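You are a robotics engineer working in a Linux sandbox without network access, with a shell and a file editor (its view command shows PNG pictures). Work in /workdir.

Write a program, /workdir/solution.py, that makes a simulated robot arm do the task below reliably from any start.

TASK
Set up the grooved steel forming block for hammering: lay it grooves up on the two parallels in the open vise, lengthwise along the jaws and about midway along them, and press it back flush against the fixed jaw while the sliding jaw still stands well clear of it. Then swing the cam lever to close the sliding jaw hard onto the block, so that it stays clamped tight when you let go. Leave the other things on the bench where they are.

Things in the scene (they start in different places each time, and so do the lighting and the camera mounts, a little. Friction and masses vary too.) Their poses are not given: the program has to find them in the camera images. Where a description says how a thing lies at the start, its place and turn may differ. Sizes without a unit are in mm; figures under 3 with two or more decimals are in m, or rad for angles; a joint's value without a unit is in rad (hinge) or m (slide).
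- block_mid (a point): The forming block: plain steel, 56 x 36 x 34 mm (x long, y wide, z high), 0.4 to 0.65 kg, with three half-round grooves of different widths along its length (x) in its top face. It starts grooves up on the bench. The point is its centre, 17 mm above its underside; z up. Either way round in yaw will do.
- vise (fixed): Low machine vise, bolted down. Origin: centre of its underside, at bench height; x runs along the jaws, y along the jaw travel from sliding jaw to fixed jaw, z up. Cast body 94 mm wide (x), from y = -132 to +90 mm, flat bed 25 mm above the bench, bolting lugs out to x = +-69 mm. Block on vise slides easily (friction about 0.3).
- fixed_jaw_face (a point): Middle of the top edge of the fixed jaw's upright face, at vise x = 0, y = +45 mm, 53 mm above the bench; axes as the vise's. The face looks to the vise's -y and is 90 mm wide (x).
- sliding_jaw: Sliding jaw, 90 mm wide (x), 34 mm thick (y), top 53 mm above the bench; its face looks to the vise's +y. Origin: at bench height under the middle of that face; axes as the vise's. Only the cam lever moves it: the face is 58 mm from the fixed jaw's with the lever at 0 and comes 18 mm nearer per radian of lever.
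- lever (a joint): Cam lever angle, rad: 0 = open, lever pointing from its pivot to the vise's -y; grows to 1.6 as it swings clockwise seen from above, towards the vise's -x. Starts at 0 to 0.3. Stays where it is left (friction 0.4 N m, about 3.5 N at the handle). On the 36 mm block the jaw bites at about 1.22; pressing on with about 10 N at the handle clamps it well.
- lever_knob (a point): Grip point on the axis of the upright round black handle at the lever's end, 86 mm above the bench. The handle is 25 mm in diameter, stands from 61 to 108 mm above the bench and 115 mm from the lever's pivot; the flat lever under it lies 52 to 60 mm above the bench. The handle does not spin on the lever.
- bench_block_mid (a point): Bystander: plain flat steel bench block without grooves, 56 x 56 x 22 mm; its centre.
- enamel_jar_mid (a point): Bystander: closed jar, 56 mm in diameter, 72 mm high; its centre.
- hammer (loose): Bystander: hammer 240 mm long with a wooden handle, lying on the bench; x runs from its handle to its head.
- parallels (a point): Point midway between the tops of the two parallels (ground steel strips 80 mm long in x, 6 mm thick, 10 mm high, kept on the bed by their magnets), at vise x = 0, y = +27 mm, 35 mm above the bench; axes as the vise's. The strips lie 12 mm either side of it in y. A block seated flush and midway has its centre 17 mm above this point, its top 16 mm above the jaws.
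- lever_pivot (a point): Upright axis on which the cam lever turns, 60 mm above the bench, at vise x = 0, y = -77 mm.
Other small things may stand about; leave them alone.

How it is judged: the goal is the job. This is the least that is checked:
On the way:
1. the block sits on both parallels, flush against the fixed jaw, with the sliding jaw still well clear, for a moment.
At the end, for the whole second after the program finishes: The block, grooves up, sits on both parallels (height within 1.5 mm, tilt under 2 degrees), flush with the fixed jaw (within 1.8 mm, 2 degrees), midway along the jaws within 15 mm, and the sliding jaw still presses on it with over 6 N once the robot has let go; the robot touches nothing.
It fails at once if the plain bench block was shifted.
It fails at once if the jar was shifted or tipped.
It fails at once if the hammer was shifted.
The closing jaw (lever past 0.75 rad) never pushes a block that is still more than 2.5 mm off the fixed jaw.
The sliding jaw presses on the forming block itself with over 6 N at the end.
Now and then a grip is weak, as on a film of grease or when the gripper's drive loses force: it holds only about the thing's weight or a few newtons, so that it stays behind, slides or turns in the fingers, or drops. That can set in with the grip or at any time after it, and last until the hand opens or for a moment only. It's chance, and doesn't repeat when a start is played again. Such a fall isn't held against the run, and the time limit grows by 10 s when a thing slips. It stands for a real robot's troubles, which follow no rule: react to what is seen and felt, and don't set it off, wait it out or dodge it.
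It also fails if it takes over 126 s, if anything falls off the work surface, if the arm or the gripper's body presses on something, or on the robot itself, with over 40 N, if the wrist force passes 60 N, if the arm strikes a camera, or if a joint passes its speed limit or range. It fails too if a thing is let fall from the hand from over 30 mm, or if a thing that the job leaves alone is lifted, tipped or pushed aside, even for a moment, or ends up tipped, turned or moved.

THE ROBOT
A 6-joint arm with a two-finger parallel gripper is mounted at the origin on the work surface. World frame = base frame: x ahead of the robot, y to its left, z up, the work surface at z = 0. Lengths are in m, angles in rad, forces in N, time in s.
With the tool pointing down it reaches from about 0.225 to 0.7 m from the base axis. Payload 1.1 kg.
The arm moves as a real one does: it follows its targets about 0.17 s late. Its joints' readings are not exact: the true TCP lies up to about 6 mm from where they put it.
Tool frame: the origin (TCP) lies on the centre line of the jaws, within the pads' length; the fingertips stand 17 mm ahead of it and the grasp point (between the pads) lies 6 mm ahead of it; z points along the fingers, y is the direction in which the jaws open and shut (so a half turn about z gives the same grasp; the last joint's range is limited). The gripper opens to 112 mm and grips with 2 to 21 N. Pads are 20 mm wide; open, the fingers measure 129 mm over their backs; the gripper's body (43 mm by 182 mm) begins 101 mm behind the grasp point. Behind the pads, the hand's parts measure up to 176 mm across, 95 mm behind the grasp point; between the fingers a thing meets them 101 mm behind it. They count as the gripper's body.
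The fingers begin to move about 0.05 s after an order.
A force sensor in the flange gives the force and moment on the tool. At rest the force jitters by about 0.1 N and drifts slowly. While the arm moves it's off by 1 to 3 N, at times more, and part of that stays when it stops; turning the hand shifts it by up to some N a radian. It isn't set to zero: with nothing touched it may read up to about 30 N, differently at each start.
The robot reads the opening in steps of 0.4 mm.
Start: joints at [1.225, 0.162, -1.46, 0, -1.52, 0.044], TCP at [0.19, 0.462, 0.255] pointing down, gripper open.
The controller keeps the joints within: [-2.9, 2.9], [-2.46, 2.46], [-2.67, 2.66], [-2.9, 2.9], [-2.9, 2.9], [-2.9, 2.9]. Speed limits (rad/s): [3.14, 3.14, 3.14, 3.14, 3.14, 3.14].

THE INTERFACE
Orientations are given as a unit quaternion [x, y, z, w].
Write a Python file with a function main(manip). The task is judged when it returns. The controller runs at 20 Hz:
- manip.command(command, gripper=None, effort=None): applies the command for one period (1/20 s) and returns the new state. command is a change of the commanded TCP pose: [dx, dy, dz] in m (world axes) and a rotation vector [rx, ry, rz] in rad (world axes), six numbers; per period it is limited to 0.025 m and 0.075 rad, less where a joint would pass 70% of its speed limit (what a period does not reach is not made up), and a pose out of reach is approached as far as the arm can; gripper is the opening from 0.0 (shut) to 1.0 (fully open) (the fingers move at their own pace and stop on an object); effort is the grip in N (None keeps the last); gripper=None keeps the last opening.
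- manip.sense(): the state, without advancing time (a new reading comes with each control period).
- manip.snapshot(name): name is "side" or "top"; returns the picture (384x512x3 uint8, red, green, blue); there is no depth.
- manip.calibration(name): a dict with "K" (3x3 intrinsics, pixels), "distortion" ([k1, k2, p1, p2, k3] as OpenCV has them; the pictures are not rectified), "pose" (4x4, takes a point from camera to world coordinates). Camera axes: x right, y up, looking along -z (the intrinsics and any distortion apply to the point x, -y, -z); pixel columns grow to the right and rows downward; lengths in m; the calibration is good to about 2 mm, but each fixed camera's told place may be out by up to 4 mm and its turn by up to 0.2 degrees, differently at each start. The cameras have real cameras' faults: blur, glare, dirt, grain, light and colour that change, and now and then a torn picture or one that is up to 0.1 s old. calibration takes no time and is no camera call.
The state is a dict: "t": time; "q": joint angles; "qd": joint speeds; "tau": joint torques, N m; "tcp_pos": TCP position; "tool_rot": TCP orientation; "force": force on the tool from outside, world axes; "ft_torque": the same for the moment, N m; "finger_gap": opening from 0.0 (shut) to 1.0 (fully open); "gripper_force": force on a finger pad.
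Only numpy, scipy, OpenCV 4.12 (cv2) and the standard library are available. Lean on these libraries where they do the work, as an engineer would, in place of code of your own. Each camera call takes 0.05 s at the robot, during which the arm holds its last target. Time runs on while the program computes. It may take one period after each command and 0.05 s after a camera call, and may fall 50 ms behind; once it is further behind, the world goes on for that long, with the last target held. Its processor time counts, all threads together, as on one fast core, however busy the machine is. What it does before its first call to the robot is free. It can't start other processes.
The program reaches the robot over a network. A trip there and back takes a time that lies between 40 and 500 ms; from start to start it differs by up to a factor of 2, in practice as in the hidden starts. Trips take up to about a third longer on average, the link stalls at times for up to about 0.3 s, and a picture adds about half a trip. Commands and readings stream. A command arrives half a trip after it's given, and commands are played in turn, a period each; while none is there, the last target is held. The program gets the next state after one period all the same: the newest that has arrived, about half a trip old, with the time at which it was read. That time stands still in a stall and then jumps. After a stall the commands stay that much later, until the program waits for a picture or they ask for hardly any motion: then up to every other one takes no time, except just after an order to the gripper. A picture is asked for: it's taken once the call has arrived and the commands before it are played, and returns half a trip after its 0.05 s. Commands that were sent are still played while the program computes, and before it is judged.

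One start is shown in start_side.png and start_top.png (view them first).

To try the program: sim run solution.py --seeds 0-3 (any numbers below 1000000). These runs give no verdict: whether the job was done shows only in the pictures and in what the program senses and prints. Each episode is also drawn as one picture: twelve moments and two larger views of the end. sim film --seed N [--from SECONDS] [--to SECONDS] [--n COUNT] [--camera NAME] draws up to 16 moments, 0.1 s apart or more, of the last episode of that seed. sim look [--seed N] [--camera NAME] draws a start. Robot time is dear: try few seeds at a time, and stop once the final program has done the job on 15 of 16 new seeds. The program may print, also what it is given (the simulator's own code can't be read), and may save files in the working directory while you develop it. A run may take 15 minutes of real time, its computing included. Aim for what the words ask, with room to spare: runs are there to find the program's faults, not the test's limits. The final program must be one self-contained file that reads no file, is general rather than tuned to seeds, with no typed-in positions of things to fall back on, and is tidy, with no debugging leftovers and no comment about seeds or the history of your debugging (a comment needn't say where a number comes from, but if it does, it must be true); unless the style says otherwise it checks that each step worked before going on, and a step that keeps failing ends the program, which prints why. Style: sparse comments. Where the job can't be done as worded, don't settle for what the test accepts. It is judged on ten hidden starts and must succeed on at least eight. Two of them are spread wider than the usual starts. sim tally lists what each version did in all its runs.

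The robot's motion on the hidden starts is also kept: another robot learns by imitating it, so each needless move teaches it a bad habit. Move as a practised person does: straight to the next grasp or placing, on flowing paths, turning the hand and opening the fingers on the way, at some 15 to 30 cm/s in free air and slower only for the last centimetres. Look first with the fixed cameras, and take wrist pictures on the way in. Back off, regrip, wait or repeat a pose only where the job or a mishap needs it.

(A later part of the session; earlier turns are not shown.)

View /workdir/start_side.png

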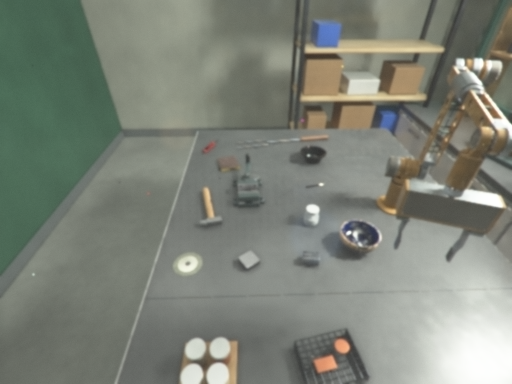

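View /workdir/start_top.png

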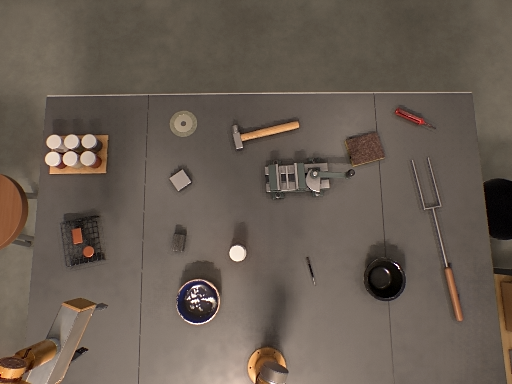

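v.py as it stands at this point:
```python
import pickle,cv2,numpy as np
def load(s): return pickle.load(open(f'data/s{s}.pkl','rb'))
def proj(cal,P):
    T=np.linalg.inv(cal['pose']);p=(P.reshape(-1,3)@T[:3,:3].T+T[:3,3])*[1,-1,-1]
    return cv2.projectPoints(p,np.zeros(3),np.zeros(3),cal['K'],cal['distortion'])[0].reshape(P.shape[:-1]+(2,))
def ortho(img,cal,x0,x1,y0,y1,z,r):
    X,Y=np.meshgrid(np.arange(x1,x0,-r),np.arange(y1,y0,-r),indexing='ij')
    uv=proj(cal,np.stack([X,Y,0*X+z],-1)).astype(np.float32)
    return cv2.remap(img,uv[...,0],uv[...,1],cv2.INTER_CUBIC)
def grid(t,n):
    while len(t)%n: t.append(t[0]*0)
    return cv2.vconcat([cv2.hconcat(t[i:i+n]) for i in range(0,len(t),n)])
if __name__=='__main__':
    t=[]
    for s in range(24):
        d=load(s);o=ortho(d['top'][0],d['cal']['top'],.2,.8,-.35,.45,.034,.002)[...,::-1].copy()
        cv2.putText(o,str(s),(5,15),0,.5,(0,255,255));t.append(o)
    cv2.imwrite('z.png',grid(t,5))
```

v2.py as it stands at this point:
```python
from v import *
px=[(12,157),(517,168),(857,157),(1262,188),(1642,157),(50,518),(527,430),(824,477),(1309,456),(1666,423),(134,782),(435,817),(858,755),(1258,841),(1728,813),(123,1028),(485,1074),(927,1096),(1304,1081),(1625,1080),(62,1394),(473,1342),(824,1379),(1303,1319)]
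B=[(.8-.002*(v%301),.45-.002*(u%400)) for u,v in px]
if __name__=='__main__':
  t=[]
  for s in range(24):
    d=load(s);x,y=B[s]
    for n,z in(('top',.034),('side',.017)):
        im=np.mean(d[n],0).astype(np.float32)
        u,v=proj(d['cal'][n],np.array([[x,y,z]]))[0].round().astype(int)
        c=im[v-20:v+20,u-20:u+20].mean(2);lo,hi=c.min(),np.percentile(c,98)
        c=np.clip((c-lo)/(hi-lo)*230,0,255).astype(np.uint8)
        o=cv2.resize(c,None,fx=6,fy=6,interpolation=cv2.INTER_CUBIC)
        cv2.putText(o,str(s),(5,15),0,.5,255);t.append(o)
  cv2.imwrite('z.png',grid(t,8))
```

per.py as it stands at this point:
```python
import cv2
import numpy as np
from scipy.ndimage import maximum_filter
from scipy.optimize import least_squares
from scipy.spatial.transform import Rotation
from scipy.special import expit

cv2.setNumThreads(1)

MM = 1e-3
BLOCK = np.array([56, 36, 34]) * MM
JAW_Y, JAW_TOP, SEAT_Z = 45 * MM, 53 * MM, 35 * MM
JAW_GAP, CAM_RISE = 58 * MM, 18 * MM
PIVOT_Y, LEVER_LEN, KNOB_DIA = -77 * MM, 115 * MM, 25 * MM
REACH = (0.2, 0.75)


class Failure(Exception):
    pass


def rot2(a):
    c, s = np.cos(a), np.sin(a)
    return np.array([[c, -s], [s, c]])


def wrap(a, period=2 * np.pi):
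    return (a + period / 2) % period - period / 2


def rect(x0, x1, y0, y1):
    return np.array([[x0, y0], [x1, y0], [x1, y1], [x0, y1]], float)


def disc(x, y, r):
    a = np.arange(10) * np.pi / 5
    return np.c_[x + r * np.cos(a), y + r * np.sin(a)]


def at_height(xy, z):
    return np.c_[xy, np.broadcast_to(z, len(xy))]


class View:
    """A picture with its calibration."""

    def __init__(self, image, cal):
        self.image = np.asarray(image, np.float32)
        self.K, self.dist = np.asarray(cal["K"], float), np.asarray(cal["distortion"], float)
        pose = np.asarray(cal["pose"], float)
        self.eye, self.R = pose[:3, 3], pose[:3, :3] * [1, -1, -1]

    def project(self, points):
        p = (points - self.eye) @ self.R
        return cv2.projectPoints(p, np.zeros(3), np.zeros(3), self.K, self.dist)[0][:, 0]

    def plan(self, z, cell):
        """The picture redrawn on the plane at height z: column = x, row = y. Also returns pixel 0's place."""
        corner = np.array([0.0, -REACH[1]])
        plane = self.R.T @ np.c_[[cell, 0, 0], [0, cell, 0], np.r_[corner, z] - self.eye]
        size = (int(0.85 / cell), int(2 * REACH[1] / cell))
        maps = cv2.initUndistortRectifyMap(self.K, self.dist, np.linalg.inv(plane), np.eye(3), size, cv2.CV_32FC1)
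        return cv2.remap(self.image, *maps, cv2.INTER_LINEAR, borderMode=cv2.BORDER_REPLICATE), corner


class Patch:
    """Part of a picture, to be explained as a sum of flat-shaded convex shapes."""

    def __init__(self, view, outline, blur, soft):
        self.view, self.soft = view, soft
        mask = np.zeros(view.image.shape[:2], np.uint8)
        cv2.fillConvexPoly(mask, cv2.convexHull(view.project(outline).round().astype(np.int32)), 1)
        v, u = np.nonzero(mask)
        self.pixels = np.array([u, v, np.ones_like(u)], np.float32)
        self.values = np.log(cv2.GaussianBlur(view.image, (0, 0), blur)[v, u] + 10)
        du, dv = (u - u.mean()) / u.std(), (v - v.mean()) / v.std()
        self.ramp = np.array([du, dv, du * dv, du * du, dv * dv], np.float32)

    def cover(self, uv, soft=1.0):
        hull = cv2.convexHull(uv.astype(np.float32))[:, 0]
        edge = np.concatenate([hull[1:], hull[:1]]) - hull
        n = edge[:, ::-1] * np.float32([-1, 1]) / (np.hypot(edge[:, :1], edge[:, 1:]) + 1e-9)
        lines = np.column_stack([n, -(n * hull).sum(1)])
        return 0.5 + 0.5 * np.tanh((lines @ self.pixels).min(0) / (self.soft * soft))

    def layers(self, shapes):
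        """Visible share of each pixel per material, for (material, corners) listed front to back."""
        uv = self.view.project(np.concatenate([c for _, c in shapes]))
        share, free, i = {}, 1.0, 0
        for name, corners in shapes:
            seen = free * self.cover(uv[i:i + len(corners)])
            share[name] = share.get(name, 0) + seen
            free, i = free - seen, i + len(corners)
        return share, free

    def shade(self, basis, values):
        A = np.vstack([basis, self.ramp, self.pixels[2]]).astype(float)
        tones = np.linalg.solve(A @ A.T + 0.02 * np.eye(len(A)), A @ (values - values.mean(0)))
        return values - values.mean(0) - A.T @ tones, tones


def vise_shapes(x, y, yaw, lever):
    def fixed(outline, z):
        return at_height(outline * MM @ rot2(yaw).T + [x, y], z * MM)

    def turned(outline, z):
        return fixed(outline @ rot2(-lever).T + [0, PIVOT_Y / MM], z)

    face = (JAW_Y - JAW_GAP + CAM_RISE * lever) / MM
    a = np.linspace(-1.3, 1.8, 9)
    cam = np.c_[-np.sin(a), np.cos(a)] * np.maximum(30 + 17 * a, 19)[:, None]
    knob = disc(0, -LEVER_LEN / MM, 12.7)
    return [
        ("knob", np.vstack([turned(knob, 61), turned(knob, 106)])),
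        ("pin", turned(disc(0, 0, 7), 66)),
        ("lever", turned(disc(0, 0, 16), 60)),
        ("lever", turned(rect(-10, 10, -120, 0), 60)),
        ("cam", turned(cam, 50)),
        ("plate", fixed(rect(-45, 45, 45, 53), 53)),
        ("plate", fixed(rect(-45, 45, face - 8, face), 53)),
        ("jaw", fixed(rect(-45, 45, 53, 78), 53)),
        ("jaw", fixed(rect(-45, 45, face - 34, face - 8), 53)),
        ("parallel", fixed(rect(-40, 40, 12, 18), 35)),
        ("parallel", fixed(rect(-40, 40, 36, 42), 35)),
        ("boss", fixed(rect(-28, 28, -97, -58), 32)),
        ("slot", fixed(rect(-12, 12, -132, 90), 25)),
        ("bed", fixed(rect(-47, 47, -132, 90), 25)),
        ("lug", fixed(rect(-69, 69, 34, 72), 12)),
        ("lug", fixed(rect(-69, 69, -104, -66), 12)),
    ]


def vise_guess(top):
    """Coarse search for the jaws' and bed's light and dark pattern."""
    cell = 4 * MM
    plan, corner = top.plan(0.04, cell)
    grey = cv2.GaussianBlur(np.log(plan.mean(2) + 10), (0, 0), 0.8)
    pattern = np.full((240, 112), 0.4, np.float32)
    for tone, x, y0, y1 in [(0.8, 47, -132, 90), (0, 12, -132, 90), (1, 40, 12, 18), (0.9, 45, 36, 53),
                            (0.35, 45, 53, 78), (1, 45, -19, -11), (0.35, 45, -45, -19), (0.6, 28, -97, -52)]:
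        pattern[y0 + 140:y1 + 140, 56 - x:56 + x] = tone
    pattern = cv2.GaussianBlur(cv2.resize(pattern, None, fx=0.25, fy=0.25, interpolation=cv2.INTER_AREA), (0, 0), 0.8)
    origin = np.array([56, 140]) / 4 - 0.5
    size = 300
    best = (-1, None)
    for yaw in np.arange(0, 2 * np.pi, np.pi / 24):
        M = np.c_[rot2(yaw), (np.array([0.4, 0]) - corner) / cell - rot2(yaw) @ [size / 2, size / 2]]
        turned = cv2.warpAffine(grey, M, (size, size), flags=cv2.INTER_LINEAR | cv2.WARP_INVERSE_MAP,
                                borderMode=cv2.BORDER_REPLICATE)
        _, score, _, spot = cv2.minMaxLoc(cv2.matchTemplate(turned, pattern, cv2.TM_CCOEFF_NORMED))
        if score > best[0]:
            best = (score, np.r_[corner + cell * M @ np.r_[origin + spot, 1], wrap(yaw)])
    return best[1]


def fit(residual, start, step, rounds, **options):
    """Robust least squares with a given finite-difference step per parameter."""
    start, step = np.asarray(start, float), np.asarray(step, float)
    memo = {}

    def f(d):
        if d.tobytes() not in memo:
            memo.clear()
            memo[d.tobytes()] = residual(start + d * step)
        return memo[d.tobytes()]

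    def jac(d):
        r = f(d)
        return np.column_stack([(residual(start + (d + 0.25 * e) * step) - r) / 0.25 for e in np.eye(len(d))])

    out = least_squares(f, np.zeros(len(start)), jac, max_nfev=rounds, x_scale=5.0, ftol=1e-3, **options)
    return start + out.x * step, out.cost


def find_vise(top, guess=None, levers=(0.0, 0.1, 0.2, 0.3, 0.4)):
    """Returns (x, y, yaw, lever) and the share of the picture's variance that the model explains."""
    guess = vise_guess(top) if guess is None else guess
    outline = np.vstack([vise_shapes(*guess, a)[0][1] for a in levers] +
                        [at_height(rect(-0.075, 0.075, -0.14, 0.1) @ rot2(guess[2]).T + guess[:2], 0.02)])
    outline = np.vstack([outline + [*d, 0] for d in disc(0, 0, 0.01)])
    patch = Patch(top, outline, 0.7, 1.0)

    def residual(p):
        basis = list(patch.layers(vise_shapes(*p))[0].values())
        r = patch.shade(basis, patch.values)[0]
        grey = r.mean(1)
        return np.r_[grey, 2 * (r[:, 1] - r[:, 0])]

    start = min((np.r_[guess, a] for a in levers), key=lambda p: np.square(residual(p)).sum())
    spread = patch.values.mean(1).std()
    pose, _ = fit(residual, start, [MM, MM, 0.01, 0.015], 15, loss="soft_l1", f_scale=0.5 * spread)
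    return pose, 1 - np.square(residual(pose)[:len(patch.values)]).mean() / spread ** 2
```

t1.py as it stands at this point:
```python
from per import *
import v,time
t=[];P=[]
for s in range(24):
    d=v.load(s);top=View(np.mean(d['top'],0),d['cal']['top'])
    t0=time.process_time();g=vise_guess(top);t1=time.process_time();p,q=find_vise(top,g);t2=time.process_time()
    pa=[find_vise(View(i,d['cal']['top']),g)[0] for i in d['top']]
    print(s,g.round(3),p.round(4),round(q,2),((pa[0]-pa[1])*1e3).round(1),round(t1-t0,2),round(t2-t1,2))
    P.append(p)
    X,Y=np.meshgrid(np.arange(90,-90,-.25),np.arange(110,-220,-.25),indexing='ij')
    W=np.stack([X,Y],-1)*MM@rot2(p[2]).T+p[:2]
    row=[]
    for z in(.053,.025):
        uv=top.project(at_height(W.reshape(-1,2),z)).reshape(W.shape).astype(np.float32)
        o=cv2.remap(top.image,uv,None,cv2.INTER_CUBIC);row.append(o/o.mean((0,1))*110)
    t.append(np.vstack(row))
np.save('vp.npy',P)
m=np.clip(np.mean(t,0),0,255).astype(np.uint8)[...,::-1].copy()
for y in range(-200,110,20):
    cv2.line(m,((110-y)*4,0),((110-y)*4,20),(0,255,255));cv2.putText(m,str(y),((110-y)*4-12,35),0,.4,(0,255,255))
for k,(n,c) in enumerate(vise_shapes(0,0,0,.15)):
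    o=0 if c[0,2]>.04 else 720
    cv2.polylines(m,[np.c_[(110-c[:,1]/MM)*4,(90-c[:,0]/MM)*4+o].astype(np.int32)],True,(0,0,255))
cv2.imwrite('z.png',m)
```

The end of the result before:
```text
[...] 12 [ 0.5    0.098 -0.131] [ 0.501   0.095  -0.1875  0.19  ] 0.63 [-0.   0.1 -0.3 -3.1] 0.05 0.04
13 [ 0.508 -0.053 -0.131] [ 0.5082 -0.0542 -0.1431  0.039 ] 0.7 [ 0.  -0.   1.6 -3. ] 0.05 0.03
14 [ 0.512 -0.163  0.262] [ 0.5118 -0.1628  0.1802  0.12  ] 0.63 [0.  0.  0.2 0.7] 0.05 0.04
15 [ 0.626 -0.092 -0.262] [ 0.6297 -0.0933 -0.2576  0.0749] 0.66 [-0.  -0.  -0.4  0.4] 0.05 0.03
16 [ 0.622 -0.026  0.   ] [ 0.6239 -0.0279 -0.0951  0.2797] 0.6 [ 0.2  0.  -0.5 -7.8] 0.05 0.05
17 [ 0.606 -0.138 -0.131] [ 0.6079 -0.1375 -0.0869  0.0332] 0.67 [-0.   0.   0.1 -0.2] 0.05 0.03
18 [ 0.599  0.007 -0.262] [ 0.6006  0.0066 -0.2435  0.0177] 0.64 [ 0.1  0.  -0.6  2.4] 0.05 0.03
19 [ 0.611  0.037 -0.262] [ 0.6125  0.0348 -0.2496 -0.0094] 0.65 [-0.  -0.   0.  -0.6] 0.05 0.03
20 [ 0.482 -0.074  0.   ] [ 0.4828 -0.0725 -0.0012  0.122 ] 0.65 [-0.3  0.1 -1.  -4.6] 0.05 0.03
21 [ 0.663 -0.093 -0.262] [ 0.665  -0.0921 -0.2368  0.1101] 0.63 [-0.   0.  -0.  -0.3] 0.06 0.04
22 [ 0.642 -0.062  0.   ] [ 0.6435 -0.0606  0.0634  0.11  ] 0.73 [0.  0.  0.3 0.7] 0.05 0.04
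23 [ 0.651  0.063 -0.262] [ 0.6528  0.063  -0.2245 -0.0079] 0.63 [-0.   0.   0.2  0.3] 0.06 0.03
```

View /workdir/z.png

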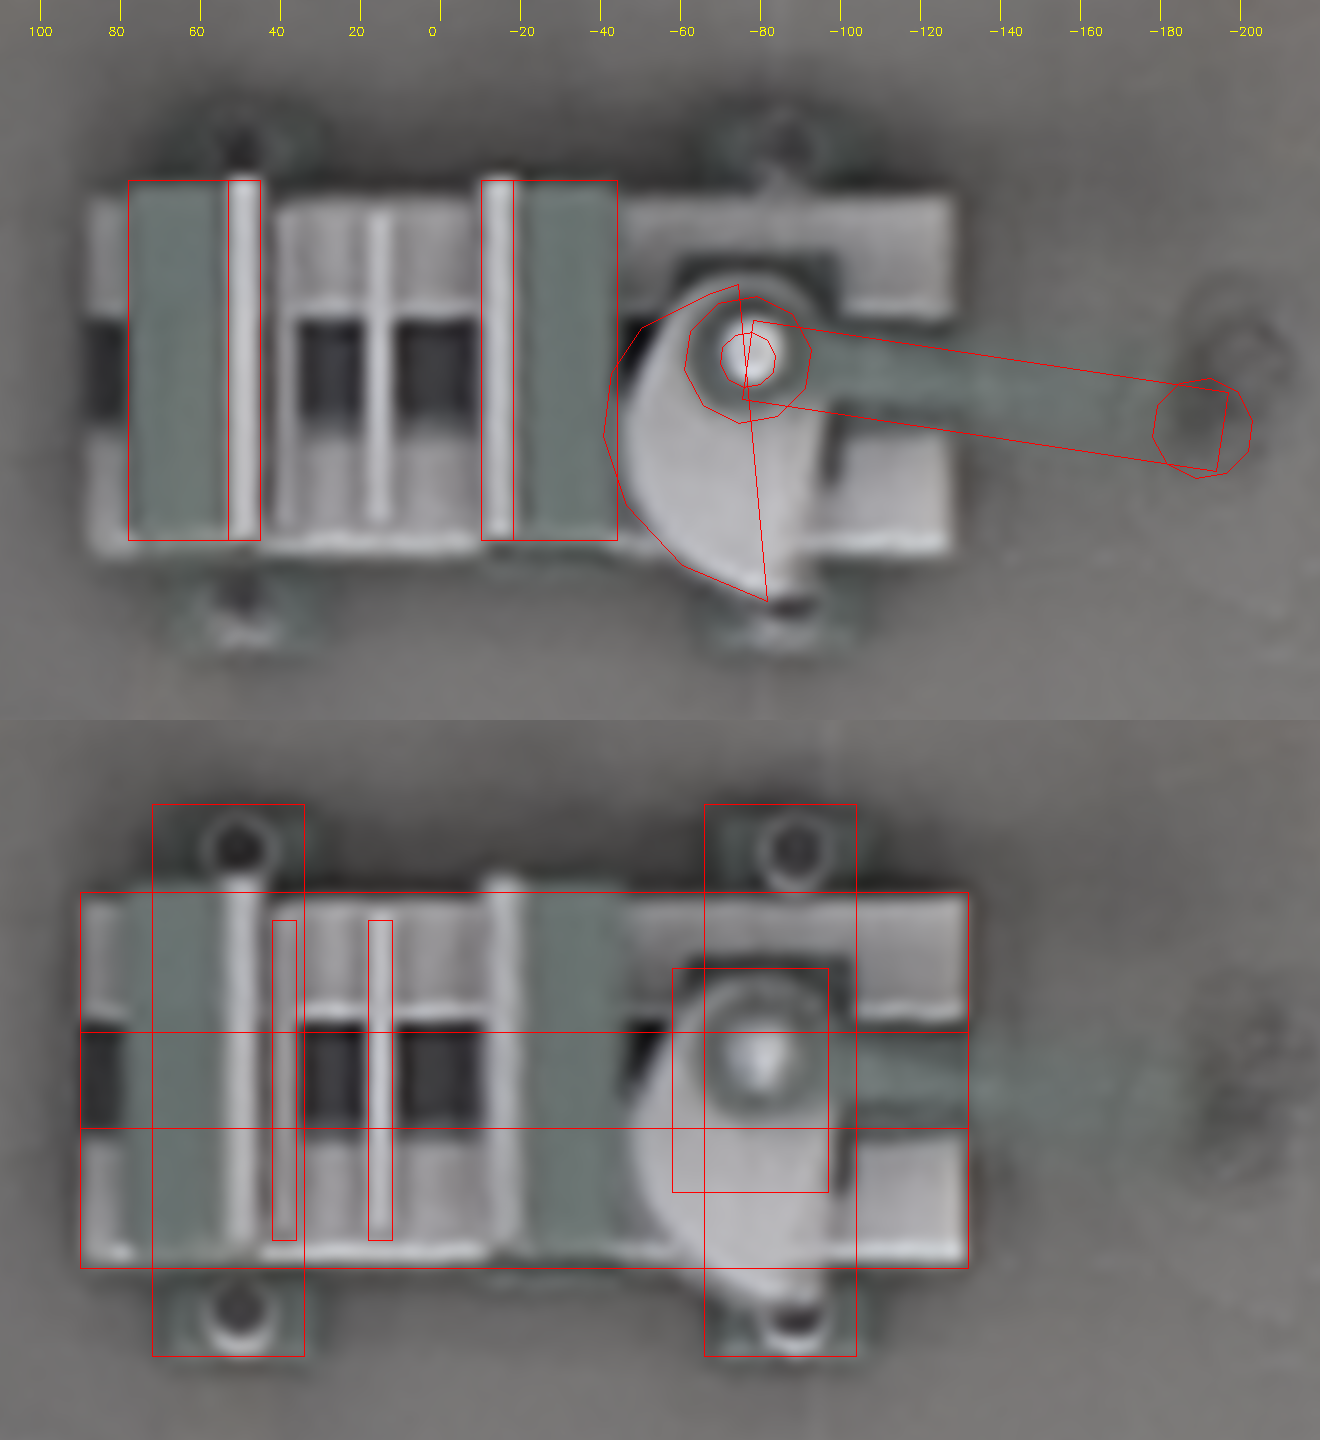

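```bash
cd /workdir; python3 - <<'E'
s=open('per.py').read()
a=s.index("    a = np.linspace(-1.3");b=s.index("    knob = disc(0")
s=s[:a]+'''    a = np.linspace(-0.4, 1.6, 7)
    cam = np.array([rot2(b) @ [-18, 30 + 18 * b] for b in a] + list(disc(0, 0, 22)))
'''+s[b:]
s=s.replace("rect(-28, 28, -97, -58)","rect(-29, 29, -101, -60)").replace("rect(-12, 12, -132","rect(-14, 14, -132").replace("34, 72)","31, 69)").replace("-104, -66","-107, -69")
a=s.index("def vise_guess");b=s.index("def fit(")
s=s[:a]+'''def vise_guesses(top):
    """The best few matches of the vise's light, dark and green pattern."""
    cell, size = 4 * MM, 300
    looks = {"knob": (0, 0), "pin": (1, 0), "lever": (0.4, 0.2), "cam": (1, 0), "plate": (1, 0), "jaw": (0.4, 0.3),
             "parallel": (0.9, 0), "boss": (0.2, 0.1), "slot": (0, 0), "bed": (0.75, 0), "lug": (0.2, 0.1)}
    pattern = np.full((240, 112, 2), (0.3, 0), np.float32)
    for name, corners in vise_shapes(56 * MM, 140 * MM, 0, 0.15)[::-1]:
        cv2.fillConvexPoly(pattern, cv2.convexHull((corners[:, :2] / MM).round().astype(np.int32)), looks[name])
    pattern = cv2.GaussianBlur(cv2.resize(pattern, (28, 60), interpolation=cv2.INTER_AREA), (0, 0), 1.0)
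    origin = np.array([56, 140]) / 4 - 0.5

    plan, corner = top.plan(0.04, cell)
    plan = cv2.GaussianBlur(np.log(plan + 10), (0, 0), 1.0)
    plan = np.dstack([plan.mean(2), 2 * (plan[..., 1] - plan[..., 0])])
    matches = []
    for yaw in np.arange(0, 2 * np.pi, np.pi / 30):
        M = np.c_[rot2(yaw), ([0.4, 0] - corner) / cell - rot2(yaw) @ [size / 2, size / 2]]
        turned = cv2.warpAffine(plan, M, (size, size), flags=cv2.INTER_LINEAR | cv2.WARP_INVERSE_MAP)
        _, score, _, spot = cv2.minMaxLoc(cv2.matchTemplate(turned, pattern, cv2.TM_CCOEFF_NORMED))
        matches.append((score, *(corner + cell * M @ np.r_[origin + spot, 1]), wrap(yaw)))
    print(np.round(sorted(matches, reverse=True)[:6],2)[:,[0,3]].ravel())
    return [np.array(m[1:]) for m in sorted(matches, reverse=True)[:3]]


'''+s[b:]
s=s.replace("def find_vise(top, guess=None, levers=(0.0, 0.1, 0.2, 0.3, 0.4))","def fit_vise(top, guess, levers=(0.0, 0.1, 0.2, 0.3, 0.4))").replace("    guess = vise_guess(top) if guess is None else guess\n","")
s+='''

def find_vise(top):
    return max((fit_vise(top, g) for g in vise_guesses(top)), key=lambda f: f[1])
'''
open('per.py','w').write(s)
s=open('t1.py').read()
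s=s.replace("g=vise_guess(top);t1=time.process_time();p,q=find_vise(top,g)","t1=0;p,q=find_vise(top);g=p[:3]").replace("find_vise(View(i","fit_vise(View(i").replace("round(t1-t0,2),round(t2-t1,2)","round(t2-t0,2)").replace("s,g.round(3),","s,")
open('t1.py','w').write(s)
E
export OMP_NUM_THREADS=1 OPENBLAS_NUM_THREADS=1; python3 t1.py
```

```text
[ 0.72 -0.31  0.7  -0.21  0.54 -0.42  0.51 -0.1   0.46 -2.2   0.46 -2.09]
0 [ 0.6347 -0.0277 -0.2801 -0.0024] 0.78 [-0.   0.   0.   0.6] 0.56
[0.57 0.21 0.48 0.31 0.47 1.36 0.46 1.26 0.46 1.47 0.45 1.99]
1 [0.6073 0.0971 0.2174 0.2353] 0.57 [-0.  -0.   0.3  1.1] 0.54
[ 0.75 -0.21  0.66 -0.31  0.57 -0.1   0.49 -0.42  0.45 -2.41  0.44 -2.72]
2 [ 0.4776 -0.1316 -0.2337  0.0898] 0.69 [ 0.1 -0.1 -1.9 -3.3] 0.56
[ 0.73  0.    0.68  0.1   0.56 -0.1   0.49  0.21  0.45 -3.14  0.42  2.41]
3 [ 0.609  -0.1017  0.0292 -0.0067] 0.77 [ 0.  -0.   0.5  0.8] 0.58
[ 0.79 -0.21  0.71 -0.31  0.62 -0.1   0.49 -0.42  0.48  0.94  0.48  1.05]
4 [ 0.5317 -0.0285 -0.24    0.2025] 0.75 [ 0.  -0.   0.1  0.4] 0.5
[ 0.68 -0.1   0.6  -0.21  0.5   0.    0.46  2.62  0.46  2.72  0.46  2.51]
5 [ 0.4782  0.0555 -0.1238  0.1741] 0.66 [-0.  -0.   0.2  0.6] 0.51
[ 0.76 -0.1   0.72  0.    0.55 -0.21  0.52  0.1   0.4  -2.09  0.4  -0.31]
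6 [ 0.4937 -0.0714 -0.0728  0.1915] 0.77 [-0.1 -0.   0.2 -2.8] 0.55
[ 0.69 -0.21  0.66 -0.1   0.53 -0.31  0.5   0.    0.44 -2.72  0.44 -2.83]
7 [ 0.5874  0.0144 -0.1624  0.0473] 0.72 [0.  0.  0.2 0.4] 0.54
[ 0.79  0.1   0.74  0.21  0.56  0.    0.51  0.31  0.46  1.78  0.45 -2.3 ]
8 [0.5597 0.0525 0.1363 0.2645] 0.77 [-0.   0.   0.3  0.2] 0.51
[ 0.68  0.1   0.63  0.21  0.51 -3.04  0.5   0.    0.49 -2.93  0.46 -3.14]
9 [ 0.5044 -0.0916  0.1345  0.093 ] 0.72 [ 0.1 -0.1  1.7  5.4] 0.51
[ 0.75 -0.21  0.64 -0.1   0.59 -0.31  0.45  0.    0.43  0.84  0.42  2.2 ]
10 [ 0.5625 -0.0309 -0.2047  0.054 ] 0.71 [0.  0.  0.1 0.7] 0.53
[ 0.65 -0.21  0.64 -0.31  0.44 -0.1   0.43 -0.42  0.41  2.93  0.41  2.83]
11 [ 0.4674 -0.0434 -0.2574  0.2946] 0.87 [-0.2  0.  -0.4  0.2] 0.51
[ 0.78 -0.21  0.67 -0.1   0.56 -0.31  0.45  2.93  0.44  3.04  0.43  1.78]
12 [ 0.501   0.0953 -0.1906  0.1988] 0.72 [ 0.   0.  -0.1 -2. ] 0.52
[ 0.81 -0.1   0.72 -0.21  0.59  0.    0.48 -0.31  0.46  3.04  0.44  2.93]
13 [ 0.5083 -0.0539 -0.1414  0.063 ] 0.77 [ 0.   0.1  0.8 -5.1] 0.52
[ 0.79  0.21  0.69  0.1   0.6   0.31  0.48 -2.93  0.46 -3.04  0.44  3.04]
14 [ 0.512  -0.1622  0.1766  0.1268] 0.7 [ 0.   0.  -0.1  0.1] 0.52
[ 0.77 -0.21  0.72 -0.31  0.58 -0.1   0.5  -0.42  0.45  1.99  0.45  2.83]
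15 [ 0.6299 -0.093  -0.2556  0.096 ] 0.73 [-0.   0.  -0.2 -0.4] 0.52
[ 0.76 -0.1   0.65  0.    0.57 -0.21  0.45  3.04  0.44 -3.14  0.44  0.1 ]
16 [ 0.624  -0.0278 -0.0986  0.2872] 0.69 [ 0.2  0.1 -0.6 -9. ] 0.53
[ 0.75 -0.1   0.69  0.    0.57 -0.21  0.5   0.1   0.45 -2.51  0.44 -2.41]
17 [ 0.6079 -0.1371 -0.0846  0.0383] 0.72 [-0.   0.   0.2 -0.3] 0.54
[ 0.68 -0.21  0.61 -0.31  0.49 -0.1   0.46  2.93  0.44  2.83  0.43  3.04]
18 [ 0.6006  0.0068 -0.24    0.0326] 0.69 [ 0.1  0.  -0.6  0.1] 0.52
[ 0.76 -0.21  0.7  -0.31  0.59 -0.1   0.48  1.05  0.48  1.15  0.48  0.94]
19 [ 0.6124  0.035  -0.2457  0.0066] 0.72 [-0.  -0.   0.1 -0.3] 0.52
[ 0.85  0.    0.71  0.1   0.68 -0.1   0.47  0.21  0.45 -0.21  0.45  0.73]
20 [ 0.4829 -0.0723  0.0009  0.139 ] 0.72 [-0.2  0.   0.  -1. ] 0.51
[ 0.75 -0.21  0.64 -0.31  0.62 -0.1   0.43  0.    0.43 -0.42  0.41  2.72]
21 [ 0.6652 -0.0919 -0.2354  0.1221] 0.7 [-0.   0.   0.1  0.1] 0.54
[ 0.78  0.1   0.72  0.    0.62  0.21  0.5  -0.1   0.45  0.31  0.43 -2.93]
22 [ 0.6435 -0.0605  0.0638  0.1212] 0.79 [ 0.   0.   0.5 -0.2] 0.52
[ 0.75 -0.21  0.64 -0.31  0.62 -0.1   0.43  0.    0.43 -2.41  0.43 -2.3 ]
23 [ 0.6528  0.0632 -0.2248 -0.003 ] 0.7 [0.  0.  0.1 0.2] 0.55
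```

```bash
cd /workdir; sed -i '/print(np.round(sorted(matches/d' per.py; cat >> per.py <<'E'


def small_things(top, vise):
    """Places of small things that stand alone on the bench, the most distinct first."""
    cell = 3 * MM
    plan, corner = top.plan(0.025, cell)
    grey = plan.mean(2)
    bench = cv2.medianBlur(grey.astype(np.uint8), 41).astype(np.float32)
    change = np.abs(cv2.GaussianBlur(np.log((grey + 10) / (bench + 10)), (0, 0), 0.9))
    change = np.minimum(change, 0.25)
    score = cv2.GaussianBlur(change, (0, 0), 5) - cv2.GaussianBlur(change, (0, 0), 14)
    rows, cols = np.nonzero((score == maximum_filter(score, 15)) & (score > 0.012))
    order = np.argsort(-score[rows, cols])
    xy = (corner + cell * np.c_[cols, rows])[order]
    local = (xy - vise[:2]) @ rot2(vise[2])
    on_vise = (np.abs(local[:, 0]) < 0.08) & (np.abs(local[:, 1] + 0.02) < 0.125)
    radius = np.hypot(*xy.T)
    return xy[~on_vise & (radius > REACH[0]) & (radius < REACH[1])]


class BlockModel:
    """The block with its shadow in each view. Parameters: x, y, yaw, shadow x, y, the second view's offset x, y."""

    def __init__(self, views, xy):
        ring = disc(*xy, 0.068)
        outline = np.vstack([at_height(ring, 0), at_height(disc(*xy, 0.055), BLOCK[2])])
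        self.patches = [Patch(v, outline, blur, soft) for v, (blur, soft) in zip(views, [(0.7, 1.1), (0.6, 1.7)])]
        self.greys, self.spreads = [], []
        for patch in self.patches:
            grey = patch.values.mean(1)
            grey = np.minimum(grey, np.median(grey) + 0.35)
            self.greys.append(grey)
            self.spreads.append(np.linalg.norm(patch.shade(np.empty((0, len(grey))), grey)[0]))

    def explain(self, k, p):
        patch = self.patches[k]
        R, centre = rot2(p[2]), p[:2] + k * p[5:7]
        foot = rect(-1, 1, -1, 1) * BLOCK[:2] / 2 @ R.T + centre
        halo = rect(-1, 1, -1, 1) * (BLOCK[:2] / 2 + 0.009) @ R.T + centre
        uv = patch.view.project(np.vstack([at_height(foot, BLOCK[2]), at_height(foot, 0),
                                           at_height(foot + p[3:5], 0), at_height(halo, 0)]))
        top, solid = patch.cover(uv[:4]), patch.cover(uv[:8])
        affine = cv2.getAffineTransform(uv[[0, 1, 3]].astype(np.float32), np.float32([[0, 0], [1, 0], [0, 1]]))
        across = np.clip(affine[1] @ patch.pixels, 0, 1)
        stripes = top * np.cos(np.pi * np.arange(8 if k == 0 else 3)[:, None] * across)
        near = np.argmin(np.hypot(*(foot - patch.view.eye[:2]).T))
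        edge = uv[near + 4] - uv[near]
        left = 0.5 + 0.5 * np.tanh(np.array([edge[1], -edge[0]]) @ (patch.pixels[:2] - uv[near][:, None])
                                   / (np.hypot(*edge) * patch.soft))
        walls = np.maximum(solid - top, 0)
        shadow = (1 - solid) * patch.cover(uv[4:12], 1.3)
        basis = [stripes, walls * left, walls * (1 - left), (1 - solid) * patch.cover(uv[12:], 1.5)]
        r, tones = patch.shade(np.vstack([shadow] + basis), self.greys[k])
        if tones[0] > 0:
            r = patch.shade(np.vstack(basis), self.greys[k])[0]
        return r / self.spreads[k]

    def residual(self, p):
        return np.concatenate([self.explain(0, p), self.explain(1, p), 0.05 * p[5:7] / 0.005])

    def refine(self, p, rounds):
        return fit(self.residual, p, [2 * MM, 2 * MM, 0.06, 4 * MM, 4 * MM, 2 * MM, 2 * MM], rounds)
E
cat > t2.py <<'E'
from per import *
import v,time
from v2 import B
VP=np.load('vp.npy');t=[];R=[]
for s in range(24):
    d=v.load(s);V=[View(np.mean(d[n],0),d['cal'][n]) for n in('top','side')]
    c=small_things(V[0],VP[s]);e=np.hypot(*(c-B[s]).T);i=e.argmin()
    t0=time.process_time()
    m=BlockModel(V,c[i]);fs=[]
    for yaw in np.arange(4)*np.pi/4:
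        for a in np.arange(4)*np.pi/2:
            sh=.025*np.array([np.cos(a),np.sin(a)])
            fs.append(m.refine(np.r_[c[i]-sh*.3,yaw,sh,0,0],15))
    fs.sort(key=lambda f:f[1]);p,cost=fs[0];R.append(p)
    print(s,len(c),i,round(e[i]*1e3),(p*1e3).round(),np.round([f[1] for f in fs[:8]],3),round(time.process_time()-t0,2))
    for k in range(2):
        u,w=V[k].project(at_height(p[None,:2],.017))[0].round().astype(int)
        cc=V[k].image[w-20:w+20,u-20:u+20].mean(2);lo,hi=cc.min(),np.percentile(cc,98)
        o=cv2.resize(np.clip((cc-lo)/(hi-lo)*230,0,255).astype(np.uint8),None,fx=6,fy=6,interpolation=cv2.INTER_CUBIC)
        o=cv2.cvtColor(o,cv2.COLOR_GRAY2BGR)
        foot=rect(-1,1,-1,1)*BLOCK[:2]/2@rot2(p[2]).T+p[:2]+k*p[5:7]
        for z,col in((.034,(0,0,255)),(0,(0,200,0))):
            cv2.polylines(o,[((V[k].project(at_height(foot,z))-[u-20.5,w-20.5])*6).astype(np.int32)],True,col)
        cv2.putText(o,str(s),(5,15),0,.5,(255,0,0));t.append(o)
cv2.imwrite('z.png',v.grid(t,8));np.save('bp.npy',R)
E
export OMP_NUM_THREADS=1 OPENBLAS_NUM_THREADS=1; python3 t2.py
```

View /workdir/z.png

```text
0 31 0 13 [487. 434. 458.  29.  13.  -4.   1.] [0.142 0.142 0.142 0.229 0.267 0.352 0.388 0.462] 1.34
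1 30 1 25 [462. 216. 771.   8. -32.   4.   0.] [0.237 0.238 0.241 0.368 0.368 0.368 0.381 0.381] 1.33
2 26 0 9 [483. 343.  54.  35.   1.   5.   4.] [0.097 0.097 0.14  0.267 0.276 0.285 0.289 0.336] 1.4
3 33 0 17 [ 425.  331. 2954.   29.    5.    3.    3.] [0.158 0.175 0.195 0.221 0.252 0.261 0.263 0.273] 1.43
4 29 0 33 [512. 380. 290.  -6. -18.  -9.  -4.] [0.511 0.517 0.536 0.587 0.601 0.608 0.623 0.627] 1.33
5 29 0 10 [ 363.  354. 1826.   18.  -10.   -2.    4.] [0.154 0.156 0.157 0.21  0.212 0.285 0.31  0.32 ] 1.38
6 31 1 16 [ 5.420e+02  1.970e+02  1.822e+03  2.700e+01  2.200e+01 -1.000e+00
  1.000e+00] [0.242 0.243 0.244 0.277 0.428 0.438 0.44  0.487] 1.39
7 29 0 9 [ 448.  407. 1393.   30.   11.    2.    3.] [0.247 0.253 0.353 0.371 0.392 0.395 0.403 0.452] 1.39
8 34 0 12 [492. 236. 470.  30.  11.  -3.  -1.] [0.13  0.13  0.13  0.13  0.298 0.301 0.346 0.355] 1.35
9 29 2 8 [553. 333. 130.  36. -18.   1.   0.] [0.432 0.44  0.497 0.5   0.519 0.52  0.522 0.525] 1.39
10 36 1 12 [ 438.  187. 1098.   35.    3.   -3.    9.] [0.253 0.288 0.29  0.299 0.302 0.302 0.305 0.308] 1.3
11 20 2 25 [ 377.  385. 1678.   23.    4.    2.    0.] [0.202 0.277 0.315 0.322 0.336 0.341 0.341 0.366] 1.38
12 31 0 23 [ 4.970e+02  3.360e+02  2.109e+03  1.900e+01 -2.000e+01  2.000e+00
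 -0.000e+00] [0.105 0.238 0.268 0.268 0.275 0.352 0.365 0.381] 1.36
13 24 1 15 [ 3.200e+02  3.400e+02  2.353e+03  1.400e+01 -8.000e+00 -2.000e+00
 -1.000e+00] [0.137 0.138 0.21  0.21  0.218 0.221 0.265 0.266] 1.4
14 29 0 2 [ 3.77e+02  1.97e+02  2.63e+03  1.80e+01 -1.00e+01  2.00e+00 -2.00e+00] [0.088 0.089 0.089 0.089 0.197 0.2   0.201 0.211] 1.25
15 38 0 6 [558. 192. 158.  -7.  20.  -6.  -0.] [0.123 0.124 0.127 0.129 0.136 0.136 0.155 0.156] 1.3
16 28 0 8 [458. 287. 143.  19. -18.   8.   4.] [0.143 0.144 0.182 0.185 0.188 0.189 0.194 0.194] 1.29
17 33 3 28 [ 453.  215. 2247.  -28.  -24.  -12.   10.] [0.375 0.386 0.394 0.397 0.399 0.406 0.414 0.416] 1.36
18 36 0 10 [442. 249. 451.  28. -15.   2.   1.] [0.133 0.134 0.134 0.134 0.135 0.207 0.207 0.21 ] 1.24
19 29 2 23 [452. 411. 960.  24.  -6.  -5. -11.] [0.275 0.342 0.343 0.345 0.347 0.353 0.353 0.359] 1.33
20 30 0 20 [4.210e+02 3.330e+02 1.498e+03 2.700e+01 3.000e+00 2.000e+00 1.000e+00] [0.176 0.333 0.335 0.346 0.359 0.363 0.364 0.373] 1.29
21 28 0 5 [518. 307. 561.  28.   3.  -4.  -1.] [0.171 0.171 0.171 0.245 0.246 0.251 0.251 0.364] 1.24
22 30 1 15 [453. 407. 946.  18.  27.  -4.  -1.] [0.172 0.184 0.204 0.214 0.219 0.234 0.245 0.273] 1.32
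23 32 1 5 [571. 248. 266.  23.   2.   0.   3.] [0.115 0.115 0.197 0.203 0.204 0.213 0.247 0.297] 1.23
```

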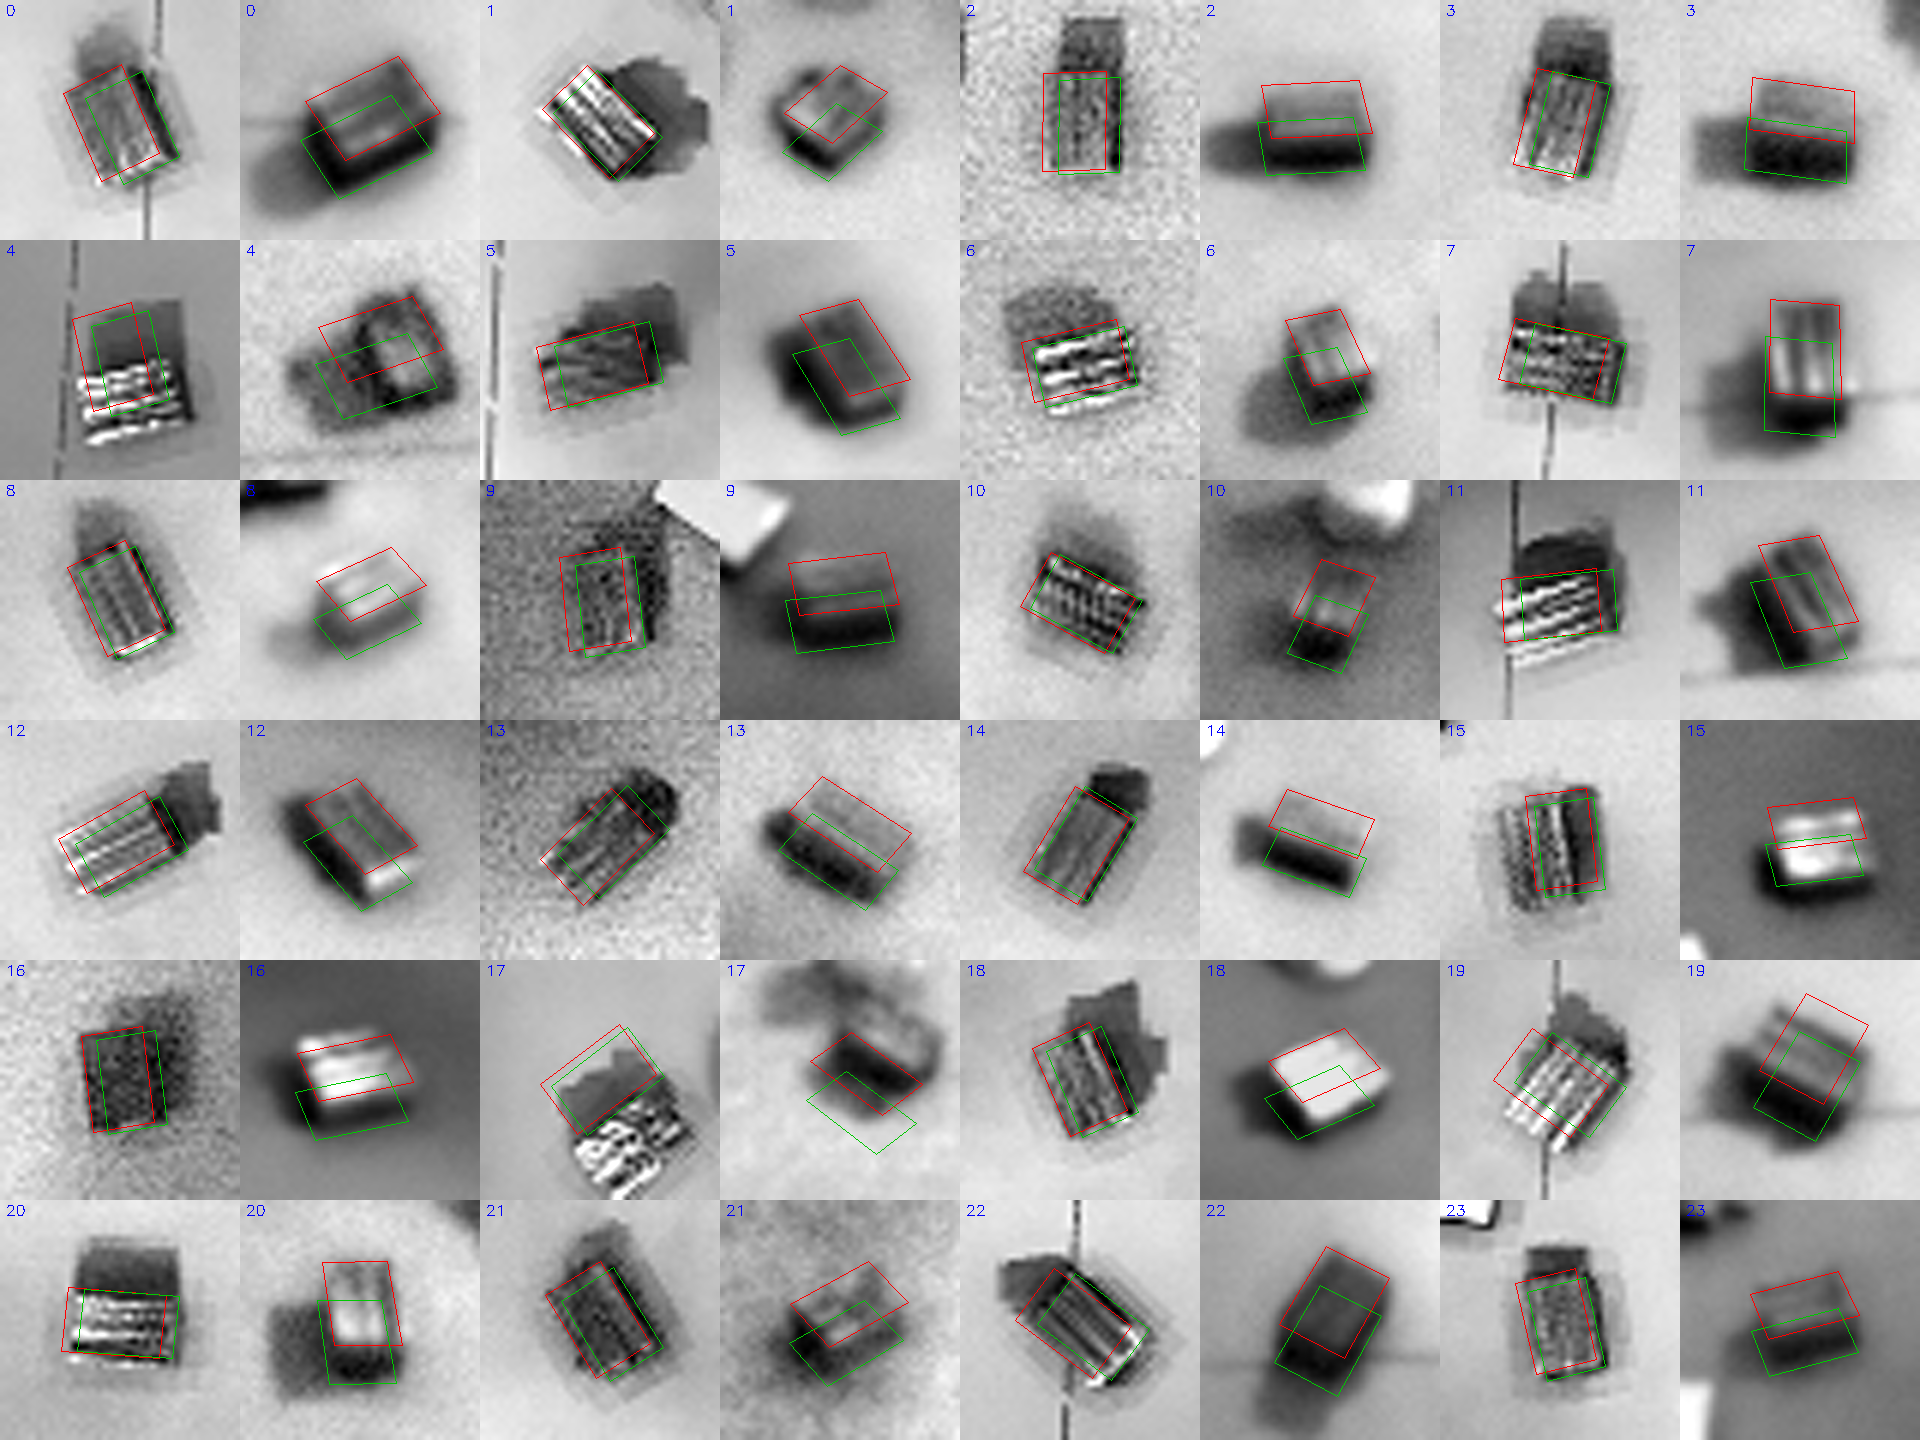

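```bash
cd /workdir; cat > v4.py <<'E'
from per import *
import v
from v2 import B
t=[]
for s in range(24):
    d=v.load(s);V=View(np.mean(d['top'],0),d['cal']['top'])
    g=np.log(V.image.mean(2)+10)
    e=np.abs(g-cv2.medianBlur(g,3))
    e=cv2.GaussianBlur(e,(0,0),1.0)
    u,w=V.project(np.array([[*B[s],.034]]))[0].round().astype(int)
    for k,im in enumerate((g,np.sqrt(e))):
        c=im[w-20:w+20,u-20:u+20];lo,hi=c.min(),c.max()
        o=cv2.resize(np.clip((c-lo)/(hi-lo)*255,0,255).astype(np.uint8),None,fx=6,fy=6,interpolation=cv2.INTER_NEAREST)
        cv2.putText(o,'%d %.2f %.2f %.2f'%(s,lo,np.median(c),hi),(5,15),0,.5,255);t.append(o)
cv2.imwrite('z.png',v.grid(t,8))
E
python3 v4.py
```

View /workdir/z.png

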